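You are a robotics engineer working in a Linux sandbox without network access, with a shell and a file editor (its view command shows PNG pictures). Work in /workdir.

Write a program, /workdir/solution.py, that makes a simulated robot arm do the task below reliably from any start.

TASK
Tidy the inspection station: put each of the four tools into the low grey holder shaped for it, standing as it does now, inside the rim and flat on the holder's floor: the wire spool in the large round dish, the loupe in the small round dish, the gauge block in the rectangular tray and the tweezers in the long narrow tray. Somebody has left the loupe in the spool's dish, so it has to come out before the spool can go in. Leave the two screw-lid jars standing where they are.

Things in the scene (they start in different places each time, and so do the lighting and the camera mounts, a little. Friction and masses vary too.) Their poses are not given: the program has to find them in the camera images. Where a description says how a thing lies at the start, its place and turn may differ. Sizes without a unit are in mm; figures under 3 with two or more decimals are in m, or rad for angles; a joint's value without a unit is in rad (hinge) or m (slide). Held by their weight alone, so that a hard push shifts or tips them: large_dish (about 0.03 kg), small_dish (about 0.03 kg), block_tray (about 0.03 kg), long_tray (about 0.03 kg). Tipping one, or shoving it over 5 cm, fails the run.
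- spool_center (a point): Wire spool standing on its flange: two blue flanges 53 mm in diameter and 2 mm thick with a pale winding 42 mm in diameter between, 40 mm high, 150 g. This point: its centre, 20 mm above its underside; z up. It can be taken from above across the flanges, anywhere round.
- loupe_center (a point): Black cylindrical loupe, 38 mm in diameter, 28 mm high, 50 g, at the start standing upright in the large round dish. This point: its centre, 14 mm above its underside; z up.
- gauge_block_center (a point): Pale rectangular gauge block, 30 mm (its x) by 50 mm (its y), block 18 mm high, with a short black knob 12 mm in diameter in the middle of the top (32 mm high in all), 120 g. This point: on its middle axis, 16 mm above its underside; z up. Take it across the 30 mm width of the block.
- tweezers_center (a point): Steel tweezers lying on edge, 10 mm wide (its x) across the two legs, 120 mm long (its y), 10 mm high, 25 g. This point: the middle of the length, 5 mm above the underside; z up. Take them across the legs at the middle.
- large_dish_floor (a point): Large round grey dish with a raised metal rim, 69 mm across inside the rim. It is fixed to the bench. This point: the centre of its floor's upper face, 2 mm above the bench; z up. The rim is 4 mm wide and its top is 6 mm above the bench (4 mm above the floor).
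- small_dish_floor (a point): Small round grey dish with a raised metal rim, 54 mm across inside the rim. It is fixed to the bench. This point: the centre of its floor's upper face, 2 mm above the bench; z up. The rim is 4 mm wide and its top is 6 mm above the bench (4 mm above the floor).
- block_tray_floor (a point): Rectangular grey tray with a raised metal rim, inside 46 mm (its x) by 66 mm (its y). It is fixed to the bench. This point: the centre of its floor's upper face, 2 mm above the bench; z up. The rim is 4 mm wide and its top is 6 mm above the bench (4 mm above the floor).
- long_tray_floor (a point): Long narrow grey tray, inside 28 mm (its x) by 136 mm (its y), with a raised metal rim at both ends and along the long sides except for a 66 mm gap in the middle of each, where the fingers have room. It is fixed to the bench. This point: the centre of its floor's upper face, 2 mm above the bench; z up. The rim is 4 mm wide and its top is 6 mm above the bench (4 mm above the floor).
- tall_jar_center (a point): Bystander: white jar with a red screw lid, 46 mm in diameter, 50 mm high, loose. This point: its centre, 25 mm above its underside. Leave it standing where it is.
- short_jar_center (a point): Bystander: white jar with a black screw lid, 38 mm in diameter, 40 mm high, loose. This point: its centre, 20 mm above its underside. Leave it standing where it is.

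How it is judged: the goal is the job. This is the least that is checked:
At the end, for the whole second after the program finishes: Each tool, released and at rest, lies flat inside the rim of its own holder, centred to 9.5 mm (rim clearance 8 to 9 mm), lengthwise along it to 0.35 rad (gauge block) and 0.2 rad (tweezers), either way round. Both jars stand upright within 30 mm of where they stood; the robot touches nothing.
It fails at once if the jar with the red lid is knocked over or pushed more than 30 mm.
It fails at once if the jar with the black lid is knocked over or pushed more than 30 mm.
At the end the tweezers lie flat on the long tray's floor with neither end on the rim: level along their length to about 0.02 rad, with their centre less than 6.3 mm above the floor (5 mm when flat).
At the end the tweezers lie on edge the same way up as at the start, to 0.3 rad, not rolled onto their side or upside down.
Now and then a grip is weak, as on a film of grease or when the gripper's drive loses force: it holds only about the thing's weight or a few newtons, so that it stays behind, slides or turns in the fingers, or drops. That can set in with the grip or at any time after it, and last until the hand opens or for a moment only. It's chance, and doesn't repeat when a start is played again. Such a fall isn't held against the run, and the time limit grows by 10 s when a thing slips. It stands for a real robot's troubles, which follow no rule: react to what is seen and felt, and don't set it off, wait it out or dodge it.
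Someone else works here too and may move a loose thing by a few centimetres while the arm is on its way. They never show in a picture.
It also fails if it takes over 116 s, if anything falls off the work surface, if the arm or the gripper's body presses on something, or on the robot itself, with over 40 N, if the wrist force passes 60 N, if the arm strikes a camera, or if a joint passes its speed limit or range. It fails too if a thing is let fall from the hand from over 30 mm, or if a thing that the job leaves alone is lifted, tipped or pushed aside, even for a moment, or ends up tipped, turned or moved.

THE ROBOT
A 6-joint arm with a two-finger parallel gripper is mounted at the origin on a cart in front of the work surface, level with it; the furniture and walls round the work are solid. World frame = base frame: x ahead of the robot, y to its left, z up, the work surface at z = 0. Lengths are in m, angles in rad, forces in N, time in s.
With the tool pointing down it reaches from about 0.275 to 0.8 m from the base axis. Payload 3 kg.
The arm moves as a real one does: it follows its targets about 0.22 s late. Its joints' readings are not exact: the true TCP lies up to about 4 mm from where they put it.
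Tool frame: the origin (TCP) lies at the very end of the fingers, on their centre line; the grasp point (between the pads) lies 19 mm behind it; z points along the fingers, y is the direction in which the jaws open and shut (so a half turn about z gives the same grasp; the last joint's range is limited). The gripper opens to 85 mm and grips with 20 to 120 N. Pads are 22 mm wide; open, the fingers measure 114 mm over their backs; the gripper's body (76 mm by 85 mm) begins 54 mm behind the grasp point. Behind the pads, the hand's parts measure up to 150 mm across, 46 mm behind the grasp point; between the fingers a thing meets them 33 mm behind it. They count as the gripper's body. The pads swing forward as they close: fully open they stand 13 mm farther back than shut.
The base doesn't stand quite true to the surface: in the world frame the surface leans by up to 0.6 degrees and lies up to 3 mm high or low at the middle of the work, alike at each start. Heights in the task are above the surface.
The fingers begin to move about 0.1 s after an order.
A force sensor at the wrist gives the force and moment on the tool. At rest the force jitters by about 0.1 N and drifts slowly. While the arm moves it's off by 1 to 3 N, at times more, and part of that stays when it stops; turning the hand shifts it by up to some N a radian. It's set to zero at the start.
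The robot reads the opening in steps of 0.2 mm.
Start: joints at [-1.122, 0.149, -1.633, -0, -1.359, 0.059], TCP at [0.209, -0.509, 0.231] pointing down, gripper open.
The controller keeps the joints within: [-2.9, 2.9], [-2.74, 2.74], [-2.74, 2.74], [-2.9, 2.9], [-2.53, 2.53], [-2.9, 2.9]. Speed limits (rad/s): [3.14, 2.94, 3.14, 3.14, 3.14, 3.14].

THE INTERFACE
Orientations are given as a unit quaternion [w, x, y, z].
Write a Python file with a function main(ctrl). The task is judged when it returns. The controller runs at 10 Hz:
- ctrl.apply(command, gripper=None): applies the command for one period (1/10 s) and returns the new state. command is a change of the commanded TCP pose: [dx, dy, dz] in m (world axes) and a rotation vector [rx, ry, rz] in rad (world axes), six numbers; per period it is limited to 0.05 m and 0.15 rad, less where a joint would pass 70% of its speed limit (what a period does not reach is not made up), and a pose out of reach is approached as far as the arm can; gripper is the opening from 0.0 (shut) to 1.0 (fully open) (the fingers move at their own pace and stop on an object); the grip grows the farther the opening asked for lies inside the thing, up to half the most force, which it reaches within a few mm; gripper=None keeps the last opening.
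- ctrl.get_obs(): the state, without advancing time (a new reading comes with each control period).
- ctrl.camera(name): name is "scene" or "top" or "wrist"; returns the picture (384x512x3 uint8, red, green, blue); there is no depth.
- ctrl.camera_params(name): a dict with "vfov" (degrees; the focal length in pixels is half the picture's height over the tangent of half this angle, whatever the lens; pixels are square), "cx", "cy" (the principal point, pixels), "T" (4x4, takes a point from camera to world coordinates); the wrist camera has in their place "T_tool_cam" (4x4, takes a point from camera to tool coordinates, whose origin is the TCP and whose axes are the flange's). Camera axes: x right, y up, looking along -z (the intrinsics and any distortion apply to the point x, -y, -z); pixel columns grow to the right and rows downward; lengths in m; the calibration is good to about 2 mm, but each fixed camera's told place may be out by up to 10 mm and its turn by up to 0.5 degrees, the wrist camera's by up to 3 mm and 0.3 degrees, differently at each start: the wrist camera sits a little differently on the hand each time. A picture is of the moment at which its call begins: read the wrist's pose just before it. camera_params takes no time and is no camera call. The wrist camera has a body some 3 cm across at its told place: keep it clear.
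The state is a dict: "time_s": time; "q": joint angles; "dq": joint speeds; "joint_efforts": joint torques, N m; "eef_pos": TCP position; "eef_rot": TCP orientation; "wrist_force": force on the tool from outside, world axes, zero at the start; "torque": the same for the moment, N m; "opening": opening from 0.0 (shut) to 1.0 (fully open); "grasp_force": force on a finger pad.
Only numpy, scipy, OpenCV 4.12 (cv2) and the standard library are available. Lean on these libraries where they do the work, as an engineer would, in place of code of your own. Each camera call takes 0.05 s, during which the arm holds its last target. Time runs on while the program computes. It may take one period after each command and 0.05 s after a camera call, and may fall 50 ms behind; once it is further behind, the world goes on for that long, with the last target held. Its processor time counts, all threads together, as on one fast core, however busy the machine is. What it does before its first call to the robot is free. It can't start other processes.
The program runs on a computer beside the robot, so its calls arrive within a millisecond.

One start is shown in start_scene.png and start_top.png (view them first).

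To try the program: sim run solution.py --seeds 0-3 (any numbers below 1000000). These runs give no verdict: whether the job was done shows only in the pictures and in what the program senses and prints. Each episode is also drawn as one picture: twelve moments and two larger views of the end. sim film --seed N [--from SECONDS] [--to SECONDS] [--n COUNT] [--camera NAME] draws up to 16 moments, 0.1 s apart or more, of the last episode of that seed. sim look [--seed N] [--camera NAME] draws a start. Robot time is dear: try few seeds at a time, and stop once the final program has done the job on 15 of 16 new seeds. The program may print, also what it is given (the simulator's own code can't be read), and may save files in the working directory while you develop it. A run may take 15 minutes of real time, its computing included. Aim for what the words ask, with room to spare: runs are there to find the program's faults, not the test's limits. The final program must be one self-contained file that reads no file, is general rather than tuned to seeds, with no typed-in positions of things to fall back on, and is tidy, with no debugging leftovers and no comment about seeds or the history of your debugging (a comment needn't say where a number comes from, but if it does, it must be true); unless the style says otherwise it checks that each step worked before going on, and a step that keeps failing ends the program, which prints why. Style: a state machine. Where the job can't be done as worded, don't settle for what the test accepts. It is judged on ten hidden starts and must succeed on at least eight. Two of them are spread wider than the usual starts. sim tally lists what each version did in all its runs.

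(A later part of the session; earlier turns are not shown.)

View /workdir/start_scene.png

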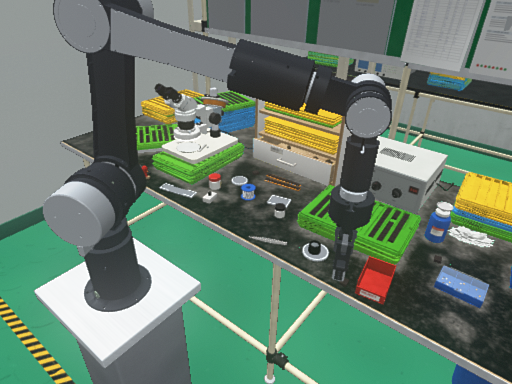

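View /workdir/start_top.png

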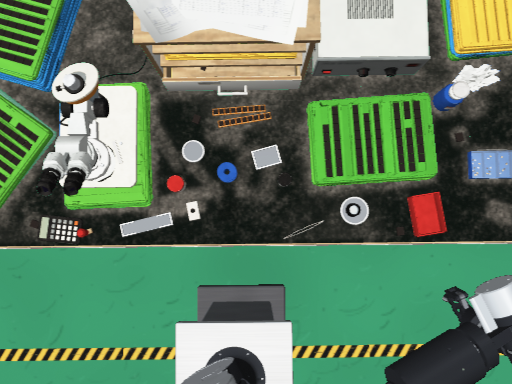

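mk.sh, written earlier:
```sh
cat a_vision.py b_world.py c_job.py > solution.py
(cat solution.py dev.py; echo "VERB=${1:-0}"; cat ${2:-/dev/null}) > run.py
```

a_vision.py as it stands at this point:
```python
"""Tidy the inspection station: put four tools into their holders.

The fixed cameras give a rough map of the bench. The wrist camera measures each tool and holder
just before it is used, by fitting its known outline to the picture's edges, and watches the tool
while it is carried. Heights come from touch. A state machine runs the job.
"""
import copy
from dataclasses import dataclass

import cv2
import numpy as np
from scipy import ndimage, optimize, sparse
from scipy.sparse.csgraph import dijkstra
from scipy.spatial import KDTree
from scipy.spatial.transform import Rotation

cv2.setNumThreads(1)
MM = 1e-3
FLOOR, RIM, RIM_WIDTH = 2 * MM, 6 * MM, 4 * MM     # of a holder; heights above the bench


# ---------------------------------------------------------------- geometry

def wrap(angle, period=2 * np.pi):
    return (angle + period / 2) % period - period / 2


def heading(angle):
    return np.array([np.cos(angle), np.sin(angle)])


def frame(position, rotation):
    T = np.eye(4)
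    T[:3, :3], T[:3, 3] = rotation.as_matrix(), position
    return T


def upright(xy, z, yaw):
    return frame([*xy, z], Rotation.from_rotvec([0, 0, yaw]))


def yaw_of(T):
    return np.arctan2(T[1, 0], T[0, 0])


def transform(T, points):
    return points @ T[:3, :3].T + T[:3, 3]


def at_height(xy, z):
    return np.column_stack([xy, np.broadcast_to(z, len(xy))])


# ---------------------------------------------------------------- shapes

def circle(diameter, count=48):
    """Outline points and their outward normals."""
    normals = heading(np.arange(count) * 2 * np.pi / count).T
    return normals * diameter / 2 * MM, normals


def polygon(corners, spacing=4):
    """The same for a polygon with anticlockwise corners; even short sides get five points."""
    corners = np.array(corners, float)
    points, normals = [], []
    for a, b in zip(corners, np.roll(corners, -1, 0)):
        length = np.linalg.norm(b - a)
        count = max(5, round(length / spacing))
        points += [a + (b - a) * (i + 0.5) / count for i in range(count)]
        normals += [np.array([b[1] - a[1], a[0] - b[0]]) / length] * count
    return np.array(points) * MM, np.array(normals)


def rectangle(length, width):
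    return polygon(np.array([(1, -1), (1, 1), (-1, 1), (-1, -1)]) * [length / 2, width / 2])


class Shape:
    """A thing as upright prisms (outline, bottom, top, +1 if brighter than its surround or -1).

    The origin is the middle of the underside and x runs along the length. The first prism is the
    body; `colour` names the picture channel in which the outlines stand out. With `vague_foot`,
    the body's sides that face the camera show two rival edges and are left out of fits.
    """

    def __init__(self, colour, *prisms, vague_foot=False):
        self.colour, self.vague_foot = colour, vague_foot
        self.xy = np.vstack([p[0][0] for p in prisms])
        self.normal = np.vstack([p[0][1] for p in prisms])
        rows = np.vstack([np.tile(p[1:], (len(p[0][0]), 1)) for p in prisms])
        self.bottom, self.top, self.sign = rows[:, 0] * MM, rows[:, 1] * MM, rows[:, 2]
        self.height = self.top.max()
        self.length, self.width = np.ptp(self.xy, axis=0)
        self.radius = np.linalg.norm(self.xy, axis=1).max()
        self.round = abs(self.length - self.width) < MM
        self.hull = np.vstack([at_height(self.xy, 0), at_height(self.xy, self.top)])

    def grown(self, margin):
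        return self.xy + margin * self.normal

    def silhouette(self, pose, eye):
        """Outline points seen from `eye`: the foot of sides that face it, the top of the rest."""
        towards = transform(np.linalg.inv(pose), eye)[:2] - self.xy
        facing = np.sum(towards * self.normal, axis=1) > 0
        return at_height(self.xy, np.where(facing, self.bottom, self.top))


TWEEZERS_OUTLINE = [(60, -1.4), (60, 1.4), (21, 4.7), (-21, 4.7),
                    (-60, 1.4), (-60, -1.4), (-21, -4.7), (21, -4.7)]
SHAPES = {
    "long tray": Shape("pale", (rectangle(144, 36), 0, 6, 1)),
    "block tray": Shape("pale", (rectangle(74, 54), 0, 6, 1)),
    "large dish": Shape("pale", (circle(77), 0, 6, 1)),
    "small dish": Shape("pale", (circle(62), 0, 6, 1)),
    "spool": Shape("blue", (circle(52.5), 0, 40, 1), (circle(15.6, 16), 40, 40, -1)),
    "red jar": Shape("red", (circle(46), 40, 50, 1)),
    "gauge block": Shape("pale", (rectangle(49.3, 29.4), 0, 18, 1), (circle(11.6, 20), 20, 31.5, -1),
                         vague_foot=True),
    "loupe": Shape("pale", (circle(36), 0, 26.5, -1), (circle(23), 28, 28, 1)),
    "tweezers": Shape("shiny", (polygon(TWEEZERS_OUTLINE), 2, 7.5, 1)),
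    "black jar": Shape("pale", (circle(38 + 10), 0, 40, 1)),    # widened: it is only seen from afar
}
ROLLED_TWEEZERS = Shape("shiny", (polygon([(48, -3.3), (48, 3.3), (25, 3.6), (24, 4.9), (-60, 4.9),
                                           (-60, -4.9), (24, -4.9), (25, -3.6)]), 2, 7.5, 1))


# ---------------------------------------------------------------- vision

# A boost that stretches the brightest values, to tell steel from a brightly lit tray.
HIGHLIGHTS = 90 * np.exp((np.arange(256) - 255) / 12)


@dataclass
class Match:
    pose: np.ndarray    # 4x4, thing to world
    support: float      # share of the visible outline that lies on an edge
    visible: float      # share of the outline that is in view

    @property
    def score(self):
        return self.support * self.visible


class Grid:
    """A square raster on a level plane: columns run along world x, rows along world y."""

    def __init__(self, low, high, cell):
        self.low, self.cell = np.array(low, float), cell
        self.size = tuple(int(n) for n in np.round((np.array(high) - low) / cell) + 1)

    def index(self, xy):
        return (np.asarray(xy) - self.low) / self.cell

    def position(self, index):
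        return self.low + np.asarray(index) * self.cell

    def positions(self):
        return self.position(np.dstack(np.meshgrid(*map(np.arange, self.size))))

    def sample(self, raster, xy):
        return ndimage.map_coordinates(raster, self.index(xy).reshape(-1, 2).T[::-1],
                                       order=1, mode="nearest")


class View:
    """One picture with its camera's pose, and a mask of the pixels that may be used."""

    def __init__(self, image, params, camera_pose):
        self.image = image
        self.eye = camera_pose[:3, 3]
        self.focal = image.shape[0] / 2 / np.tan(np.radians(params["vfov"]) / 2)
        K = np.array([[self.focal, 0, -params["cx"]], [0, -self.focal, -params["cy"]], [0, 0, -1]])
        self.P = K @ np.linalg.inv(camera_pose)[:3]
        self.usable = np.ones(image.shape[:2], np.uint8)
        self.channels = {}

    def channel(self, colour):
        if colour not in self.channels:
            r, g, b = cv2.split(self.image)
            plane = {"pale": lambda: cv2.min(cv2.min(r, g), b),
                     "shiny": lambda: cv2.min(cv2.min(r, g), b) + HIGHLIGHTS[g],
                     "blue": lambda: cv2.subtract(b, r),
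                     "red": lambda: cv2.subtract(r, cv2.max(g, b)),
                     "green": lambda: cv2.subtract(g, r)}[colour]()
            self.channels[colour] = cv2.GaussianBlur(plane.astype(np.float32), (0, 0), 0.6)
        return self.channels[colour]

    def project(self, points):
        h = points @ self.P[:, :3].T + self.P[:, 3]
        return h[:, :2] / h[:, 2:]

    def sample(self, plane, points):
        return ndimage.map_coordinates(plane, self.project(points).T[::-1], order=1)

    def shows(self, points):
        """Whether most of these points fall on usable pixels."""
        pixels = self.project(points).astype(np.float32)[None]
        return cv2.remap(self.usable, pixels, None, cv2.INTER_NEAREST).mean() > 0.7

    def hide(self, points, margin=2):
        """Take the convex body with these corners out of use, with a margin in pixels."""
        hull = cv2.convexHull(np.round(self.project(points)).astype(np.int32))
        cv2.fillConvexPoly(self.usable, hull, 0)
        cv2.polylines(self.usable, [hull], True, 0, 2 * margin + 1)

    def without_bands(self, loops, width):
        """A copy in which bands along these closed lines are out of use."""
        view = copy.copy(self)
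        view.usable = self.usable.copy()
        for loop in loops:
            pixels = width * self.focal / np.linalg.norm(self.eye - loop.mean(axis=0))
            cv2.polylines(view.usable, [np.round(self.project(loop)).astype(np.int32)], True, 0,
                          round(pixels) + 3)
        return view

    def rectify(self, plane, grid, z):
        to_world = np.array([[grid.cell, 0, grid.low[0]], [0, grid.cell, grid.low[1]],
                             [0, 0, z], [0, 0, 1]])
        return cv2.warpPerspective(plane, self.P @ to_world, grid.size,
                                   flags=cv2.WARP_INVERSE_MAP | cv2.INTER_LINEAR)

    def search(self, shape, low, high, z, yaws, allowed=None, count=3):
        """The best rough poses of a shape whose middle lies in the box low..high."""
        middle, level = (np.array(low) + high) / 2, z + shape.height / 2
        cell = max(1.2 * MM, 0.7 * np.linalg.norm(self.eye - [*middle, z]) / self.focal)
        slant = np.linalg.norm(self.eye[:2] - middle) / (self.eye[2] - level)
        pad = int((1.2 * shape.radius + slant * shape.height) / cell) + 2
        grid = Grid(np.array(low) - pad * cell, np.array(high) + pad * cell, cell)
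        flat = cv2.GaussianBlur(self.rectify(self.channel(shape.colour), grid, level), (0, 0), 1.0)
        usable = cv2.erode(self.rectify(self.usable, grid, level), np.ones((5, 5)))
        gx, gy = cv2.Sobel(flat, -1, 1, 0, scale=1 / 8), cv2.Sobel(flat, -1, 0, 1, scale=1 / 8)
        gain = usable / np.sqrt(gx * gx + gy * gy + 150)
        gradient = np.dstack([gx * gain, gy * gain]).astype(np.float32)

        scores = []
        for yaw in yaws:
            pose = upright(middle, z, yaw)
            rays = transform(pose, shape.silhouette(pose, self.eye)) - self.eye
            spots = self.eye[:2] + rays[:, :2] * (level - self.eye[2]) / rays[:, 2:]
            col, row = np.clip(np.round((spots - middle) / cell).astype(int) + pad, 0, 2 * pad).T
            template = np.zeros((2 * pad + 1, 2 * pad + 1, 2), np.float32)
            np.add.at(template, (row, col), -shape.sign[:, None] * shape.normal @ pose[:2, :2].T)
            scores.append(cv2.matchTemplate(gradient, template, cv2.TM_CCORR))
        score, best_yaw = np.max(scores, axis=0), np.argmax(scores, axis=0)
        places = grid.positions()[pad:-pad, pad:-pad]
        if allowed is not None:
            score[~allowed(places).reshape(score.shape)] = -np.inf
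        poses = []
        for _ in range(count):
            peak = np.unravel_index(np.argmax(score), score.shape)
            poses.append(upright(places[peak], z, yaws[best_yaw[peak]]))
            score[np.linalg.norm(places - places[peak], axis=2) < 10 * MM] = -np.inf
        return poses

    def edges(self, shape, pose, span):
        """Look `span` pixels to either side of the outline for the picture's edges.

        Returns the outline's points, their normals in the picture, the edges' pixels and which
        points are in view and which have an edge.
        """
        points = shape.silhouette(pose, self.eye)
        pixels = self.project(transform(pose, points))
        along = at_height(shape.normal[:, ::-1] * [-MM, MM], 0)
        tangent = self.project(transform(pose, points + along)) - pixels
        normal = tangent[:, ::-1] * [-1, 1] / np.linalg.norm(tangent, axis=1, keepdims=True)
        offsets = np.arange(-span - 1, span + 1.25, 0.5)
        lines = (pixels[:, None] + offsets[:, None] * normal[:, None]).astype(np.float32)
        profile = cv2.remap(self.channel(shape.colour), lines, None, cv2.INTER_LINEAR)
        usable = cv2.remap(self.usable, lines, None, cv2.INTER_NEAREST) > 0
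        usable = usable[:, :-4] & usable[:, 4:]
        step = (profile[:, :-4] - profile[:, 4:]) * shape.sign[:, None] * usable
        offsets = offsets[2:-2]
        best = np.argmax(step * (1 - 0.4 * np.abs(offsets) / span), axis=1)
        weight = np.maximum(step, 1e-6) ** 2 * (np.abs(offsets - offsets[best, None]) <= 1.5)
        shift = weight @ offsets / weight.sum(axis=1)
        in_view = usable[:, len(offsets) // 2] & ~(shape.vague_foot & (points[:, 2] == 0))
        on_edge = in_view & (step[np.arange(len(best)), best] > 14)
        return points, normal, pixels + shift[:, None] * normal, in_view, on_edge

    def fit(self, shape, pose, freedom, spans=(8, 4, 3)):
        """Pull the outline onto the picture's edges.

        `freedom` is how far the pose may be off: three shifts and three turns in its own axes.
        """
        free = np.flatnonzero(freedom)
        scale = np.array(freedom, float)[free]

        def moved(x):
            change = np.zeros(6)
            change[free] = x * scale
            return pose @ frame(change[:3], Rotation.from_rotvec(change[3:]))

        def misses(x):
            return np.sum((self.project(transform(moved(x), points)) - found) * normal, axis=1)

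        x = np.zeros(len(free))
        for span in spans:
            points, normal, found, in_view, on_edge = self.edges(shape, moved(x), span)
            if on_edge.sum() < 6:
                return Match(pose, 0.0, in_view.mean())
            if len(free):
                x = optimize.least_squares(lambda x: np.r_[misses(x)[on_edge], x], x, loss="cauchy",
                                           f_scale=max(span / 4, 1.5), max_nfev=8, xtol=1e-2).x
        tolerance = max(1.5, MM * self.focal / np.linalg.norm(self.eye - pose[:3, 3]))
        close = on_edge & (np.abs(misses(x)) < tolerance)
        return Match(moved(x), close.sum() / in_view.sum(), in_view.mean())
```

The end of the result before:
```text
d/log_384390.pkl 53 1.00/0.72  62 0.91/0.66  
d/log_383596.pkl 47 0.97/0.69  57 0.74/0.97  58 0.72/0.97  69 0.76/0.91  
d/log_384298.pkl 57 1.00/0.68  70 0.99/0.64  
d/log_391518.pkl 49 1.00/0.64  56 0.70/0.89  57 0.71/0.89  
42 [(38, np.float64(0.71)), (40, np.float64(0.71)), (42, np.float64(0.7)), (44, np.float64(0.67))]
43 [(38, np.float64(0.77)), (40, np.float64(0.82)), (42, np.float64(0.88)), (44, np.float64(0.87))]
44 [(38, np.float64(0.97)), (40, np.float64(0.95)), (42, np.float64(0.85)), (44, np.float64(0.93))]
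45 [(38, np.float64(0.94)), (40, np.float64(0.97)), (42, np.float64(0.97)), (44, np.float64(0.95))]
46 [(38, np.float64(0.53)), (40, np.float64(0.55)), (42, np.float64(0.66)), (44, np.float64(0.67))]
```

```bash
cd /workdir; sed -i 's/circle(46), 40/circle(44.6), 40/' a_vision.py; rm d/log_*; sh mk.sh 0; sim run run.py --seeds 15,22,23,37 | cut -c1-260
```

```text
seed 15: stopped at 59.88 s: the program stopped with an error, or used up its computing time (59.88 s, 1.72 s of it while the program computed)
  peaks (forces smoothed over 0.04 s; joint_speed as a share of its limit): {'wrist_N': 25.75, 'joint_speed': 0.3}
  printed:
    Traceback (most recent call last):
      File "/workdir/run.py", line 1244, in main
        finally: pickle.dump(LOG,open(f'd/log_{tag}.pkl','wb'))
                 ~~~~~~~~~~~^^^^^^^^^^^^^^^^^^^^^^^^^^^^^^^^^^^
    OSError: [Errno 27] File too large
    log 391518
    19.5 seated gauge block off [-0.3  0.7] yaw 0.004  held [0.3 0.1 7.6] tips 7.9 [min sup 1.00 max mv 0.2 F 59 gap 28.2 zmax 23]
    32.0 seated loupe off [-0.6  0.6] yaw 0.000  held [0.9 0.1 7.2] tips 8.0 F(grip)=26 F(lift)=26 [min sup 0.76 max mv 0.9 F 54 gap 34.2 zmax 64]
    42.4 seated spool off [-0.   0.6] yaw 0.000  held [-0.2  0.   7.7] tips 10.7 [min sup 1.00 max mv 0.5 F 35 gap 49.6 zmax 24]
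    47.0 s: tweezers: the fingers met something
    55.3 s: tweezers: the long tray is not in sight
    56.6 s: tweezers: the long tray is not in sight
    57.8 s: tweezers: the long tray is not in sight
    59.1 s: tweezers: the long tray is not in sight
    59.8 s: tweezers: the long tray is not in sight
    Stopped: the tweezers went wrong 6 times, lastly: the long tray is not in sight.
seed 22: stopped at 69.18 s: the program stopped with an error, or used up its computing time (69.18 s, 1.28 s of it while the program computed)
  peaks (forces smoothed over 0.04 s; joint_speed as a share of its limit): {'wrist_N': 23.85, 'joint_speed': 0.39}
  printed:
    Traceback (most recent call last):
      File "/workdir/run.py", line 1244, in main
        finally: pickle.dump(LOG,open(f'd/log_{tag}.pkl','wb'))
                 ~~~~~~~~~~~^^^^^^^^^^^^^^^^^^^^^^^^^^^^^^^^^^^
    OSError: [Errno 27] File too large
    log 409067
    22.8 seated gauge block off [-0.5 -0.3] yaw 0.002  held [1.1 0.1 7.3] tips 7.6 [min sup 0.89 max mv 0.3 F 59 gap 28.2 zmax 58]
    35.3 seated loupe off [-0.4 -0.9] yaw 0.000  held [0.3 0.  9.1] tips 9.9 [min sup 0.69 max mv 1.1 F 48 gap 33.9 zmax 62]
    47.2 seated spool off [-0.   0.3] yaw 0.000  held [-0.9  0.1  7.7] tips 10.8 [min sup 1.00 max mv 0.5 F 34 gap 49.6 zmax 25]
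    67.5 seated tweezers off [ 0.1 -0.1] yaw 0.001  held [ 0.8 -0.1  2.7] tips 2.5 [min sup 0.00 max mv 5.0 F 59 gap 7.4 zmax 19]
    69.1 s: all four tools lie in their holders
seed 23: stopped at 71.34 s: the program stopped with an error, or used up its computing time (71.34 s, 1.34 s of it while the program computed)
  peaks (forces smoothed over 0.04 s; joint_speed as a share of its limit): {'wrist_N': 31.13, 'joint_speed': 0.43}; upsets: ['spool was moved 27 mm at 4.2 s']
  printed:
    Traceback (most recent call last):
      File "/workdir/run.py", line 1244, in main
        finally: pickle.dump(LOG,open(f'd/log_{tag}.pkl','wb'))
                 ~~~~~~~~~~~^^^^^^^^^^^^^^^^^^^^^^^^^^^^^^^^^^^
    OSError: [Errno 27] File too large
    log 393040
       track 1.00/13.6/26.1/0 1.00/14.1/26.1/0
    13.7 s: gauge block: fell from the fingers
    26.9 seated gauge block off [-0.4 -1.1] yaw 0.004  held [-1.   0.   7.6] tips 8.0 F(grip)=25 held [1.  0.  7.6] tips 8.0 F(grip)=31 F(lift)=31 [min sup 0.93 max mv 0.3 F 59 gap 28.2 zmax 61]
    41.3 seated loupe off [-0.5 -1. ] yaw 0.000  held [0.4 0.  9. ] tips 9.8 F(grip)=27 F(lift)=27 [min sup 0.63 max mv 1.4 F 47 gap 33.9 zmax 29]
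    43.1 s: spool: has moved
    54.8 seated spool off [ 0.  -0.4] yaw 0.000  held [-0.1 -0.1  7.7] tips 10.8 [min sup 0.71 max mv 0.7 F 35 gap 49.6 zmax 23]
    69.4 seated tweezers off [ 0.1 -0.4] yaw 0.002  held [ 0.8 -0.   3. ] tips 2.7 [min sup 0.00 max mv 1.0 F 59 gap 7.4 zmax 21]
    71.3 s: all four tools lie in their holders
seed 37: ran (60.63 s, 1.28 s of it while the program computed)
  peaks (forces smoothed over 0.04 s; joint_speed as a share of its limit): {'wrist_N': 21.96, 'joint_speed': 0.42}
  printed:
    log 416720
    22.1 seated gauge block off [ 0.3 -1.4] yaw 0.001  held [-0.4  0.   7.5] tips 7.8 [min sup 1.00 max mv 0.2 F 59 gap 28.2 zmax 52]
    33.4 seated loupe off [ 0.1 -0.3] yaw 0.000  held [0.4 0.1 9. ] tips 9.9 [min sup 0.90 max mv 0.5 F 48 gap 33.9 zmax 26]
    43.8 seated spool off [ 0.  -0.2] yaw 0.000  held [ 0.2 -0.1  7.7] tips 10.7 [min sup 1.00 max mv 0.4 F 33 gap 49.6 zmax 25]
    57.9 seated tweezers off [-0.2 -0.4] yaw 0.002  held [-0.5 -0.1  2.7] tips 2.5 [min sup 0.00 max mv 0.9 F 59 gap 7.4 zmax 17]
    59.3 s: all four tools lie in their holders
seed 15 drawn, picture: /workdir/pics/film_39_15.png
seed 22 drawn, picture: /workdir/pics/film_39_22.png
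seed 23 drawn, picture: /workdir/pics/film_39_23.png
seed 37 drawn, picture: /workdir/pics/film_39_37.png
4 run
```

```bash
cd /workdir; ls -la d/log_*; sim film --seed 15 --from 44.5 --to 59.8 --n 16 --camera wrist; sed -n '/def approach/,/def lift/p;/def descend/,/def rise/p;/def aim/,/def set_down/p' c_job.py
```

```text
-rw-r--r-- 1 agent agent 67108864 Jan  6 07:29 d/log_391518.pkl
-rw-r--r-- 1 agent agent 67108864 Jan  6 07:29 d/log_393040.pkl
-rw-r--r-- 1 agent agent 67108864 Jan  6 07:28 d/log_409067.pkl
-rw-r--r-- 1 agent agent 57839137 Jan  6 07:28 d/log_416720.pkl
picture: /workdir/pics/part_1_15.png
    def descend(self, xy, z, yaw, gap=None):
        """Go down; False, and back up, if the hand meets something or drops the tool."""
        start, unloaded = self.arm.target[2], self.arm.force[2]

        def blocked():
            return self.arm.force[2] - unloaded > 6

        if self.arm.follow([[*xy, z, yaw]], VERTICAL_SPEED, gap, blocked):
            self.arm.settle()
            if not blocked():
                return True
        self.arm.halt(rise=10 * MM)
        self.arm.move_z(start, VERTICAL_SPEED)
        return False

    def rise(self):
    def approach(self):
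        """Stop just above the tool and make sure that it is still there."""
        name, tool = self.name, self.tool
        self.felt_floor = False
        above = self.base_height(name) + max(SHAPES[name].height + 14 * MM, 35 * MM)
        xy, yaw = self.xy(name), self.aligned(name, self.grasp_yaw)
        room = hand_clearance(self.obstacles(), xy, yaw, tool.width, tool.tip_height + RIM)
        self.open_gap = tool.width + np.clip(2 * (room - 3 * MM), 8 * MM, tool.spare)
        if (self.descend(xy, above, yaw, self.open_gap)
                and self.find(self.arm.wrist_view(), name, 8 * MM, 0.06, enough=0.55)
                and np.linalg.norm(self.xy(name) - xy) < 5 * MM):
            return self.reach
        self.count_attempt("not under the hand")
        return self.locate

    def reach(self):
        """Lower the fingers round the tool, by feel where the bench or a rim may be near."""
        arm, name, tool = self.arm, self.name, self.tool
        xy, yaw = self.xy(name), self.aligned(name, self.grasp_yaw)
        bench, doubt = self.surface.z(xy), self.surface.doubt(xy)
        setback = tip_setback(self.open_gap)
        swing = setback - tip_setback(tool.width - 2 * MM)      # of the fingertips as they close
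        holders = np.vstack([self.outline(holder) for holder in HOLDERS])
        near_rim = hand_clearance(holders, xy, yaw, self.open_gap, 0) < 4 * MM
        on_bench = not (near_rim or self.base_height(name) > bench)
        gripping = self.base_height(name) + tool.tip_height + swing - setback
        safe = bench + RIM * (not on_bench) + 2 * MM + 2.5 * doubt - setback
        if not self.descend(xy, max(gripping, safe + swing), yaw):
            self.count_attempt("the fingers met something")
            return self.locate
        if gripping >= safe + swing:
            return self.grip
        contact = arm.touch(bench - 4 * doubt - 2 * MM - setback if on_bench else gripping)
        if on_bench and contact is None:
            self.count_attempt("the fingers did not find the bench")
            return self.let_go
        if on_bench:
            self.surface.add(xy, contact + setback, 0.4 * MM)
        if contact is not None:
            arm.ease_up(contact + swing + (tool.tip_height if on_bench else 1.5 * MM))
        return self.grip

    def grip(self):
        """Close lightly: a hard squeeze presses a tool on the bench or shoots it out."""
        arm, name, tool = self.arm, self.name, self.tool
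        arm.set_gap(tool.width - SQUEEZE)
        if self.has_dropped() or arm.gap > tool.width + 3 * MM:
            self.count_attempt(f"the fingers closed to {arm.gap / MM:.0f} mm")
            return self.let_go
        view = arm.wrist_view()
        pose = upright(arm.position[:2], self.base_height(name), yaw_of(arm.pose))
        freedom = [3 * MM, 2 * MM, 0, 0, 0, 0]
        if self.poses[name][2, 2] < 0.999 and not tool.pivots:      # it leans on a rim
            pose, freedom = self.poses[name], [4 * MM, 4 * MM, 2 * MM, 0.1, 0.1, 0]
        match = view.fit(SHAPES[name], pose, freedom, (12, 6, 3))
        self.held = np.linalg.inv(arm.pose) @ (match.pose if match.support > 0.5 else pose)
        self.held_now, self.doubts, self.slipped = self.held, 0, False
        return self.lift

    def lift(self):
    def aim(self):
        """Measure the holder past the tool in the hand."""
        arm, holder = self.arm, self.tool.holder
        arm.settle(15 * MM)
        self.check_grip(arm.wrist_view())
        if self.has_dropped():
            return self.dropped
        view = arm.wrist_view()
        view.hide(transform(arm.pose @ self.held_now, SHAPES[self.name].hull), margin=4)
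        if not (self.find(view, holder, 15 * MM, 0.12, enough=0.8)
                or self.find(view, holder, 60 * MM, 0.6, enough=0.6)):
            self.count_attempt(f"the {holder} is not in sight")
            hidden = upright(-40 * MM * heading(arm.target[3]), 0, 0) @ self.poses[holder]
            if self.bench.is_free(hidden[:2, 3]).all():
                self.poses[holder] = hidden
            return self.carry
        if np.linalg.norm(self.xy(holder) - arm.target[:2]) > 15 * MM:
            self.count_attempt(f"the {holder} has moved")
            self.release_yaw = self.aligned(holder, self.release_yaw)
            return self.carry
        xy = self.xy(holder)
        self.place = upright(xy, self.surface.z(xy) + FLOOR, self.aligned(holder, self.release_yaw))
        return self.set_down

    def set_down(self):
```

View /workdir/pics/part_1_15.png

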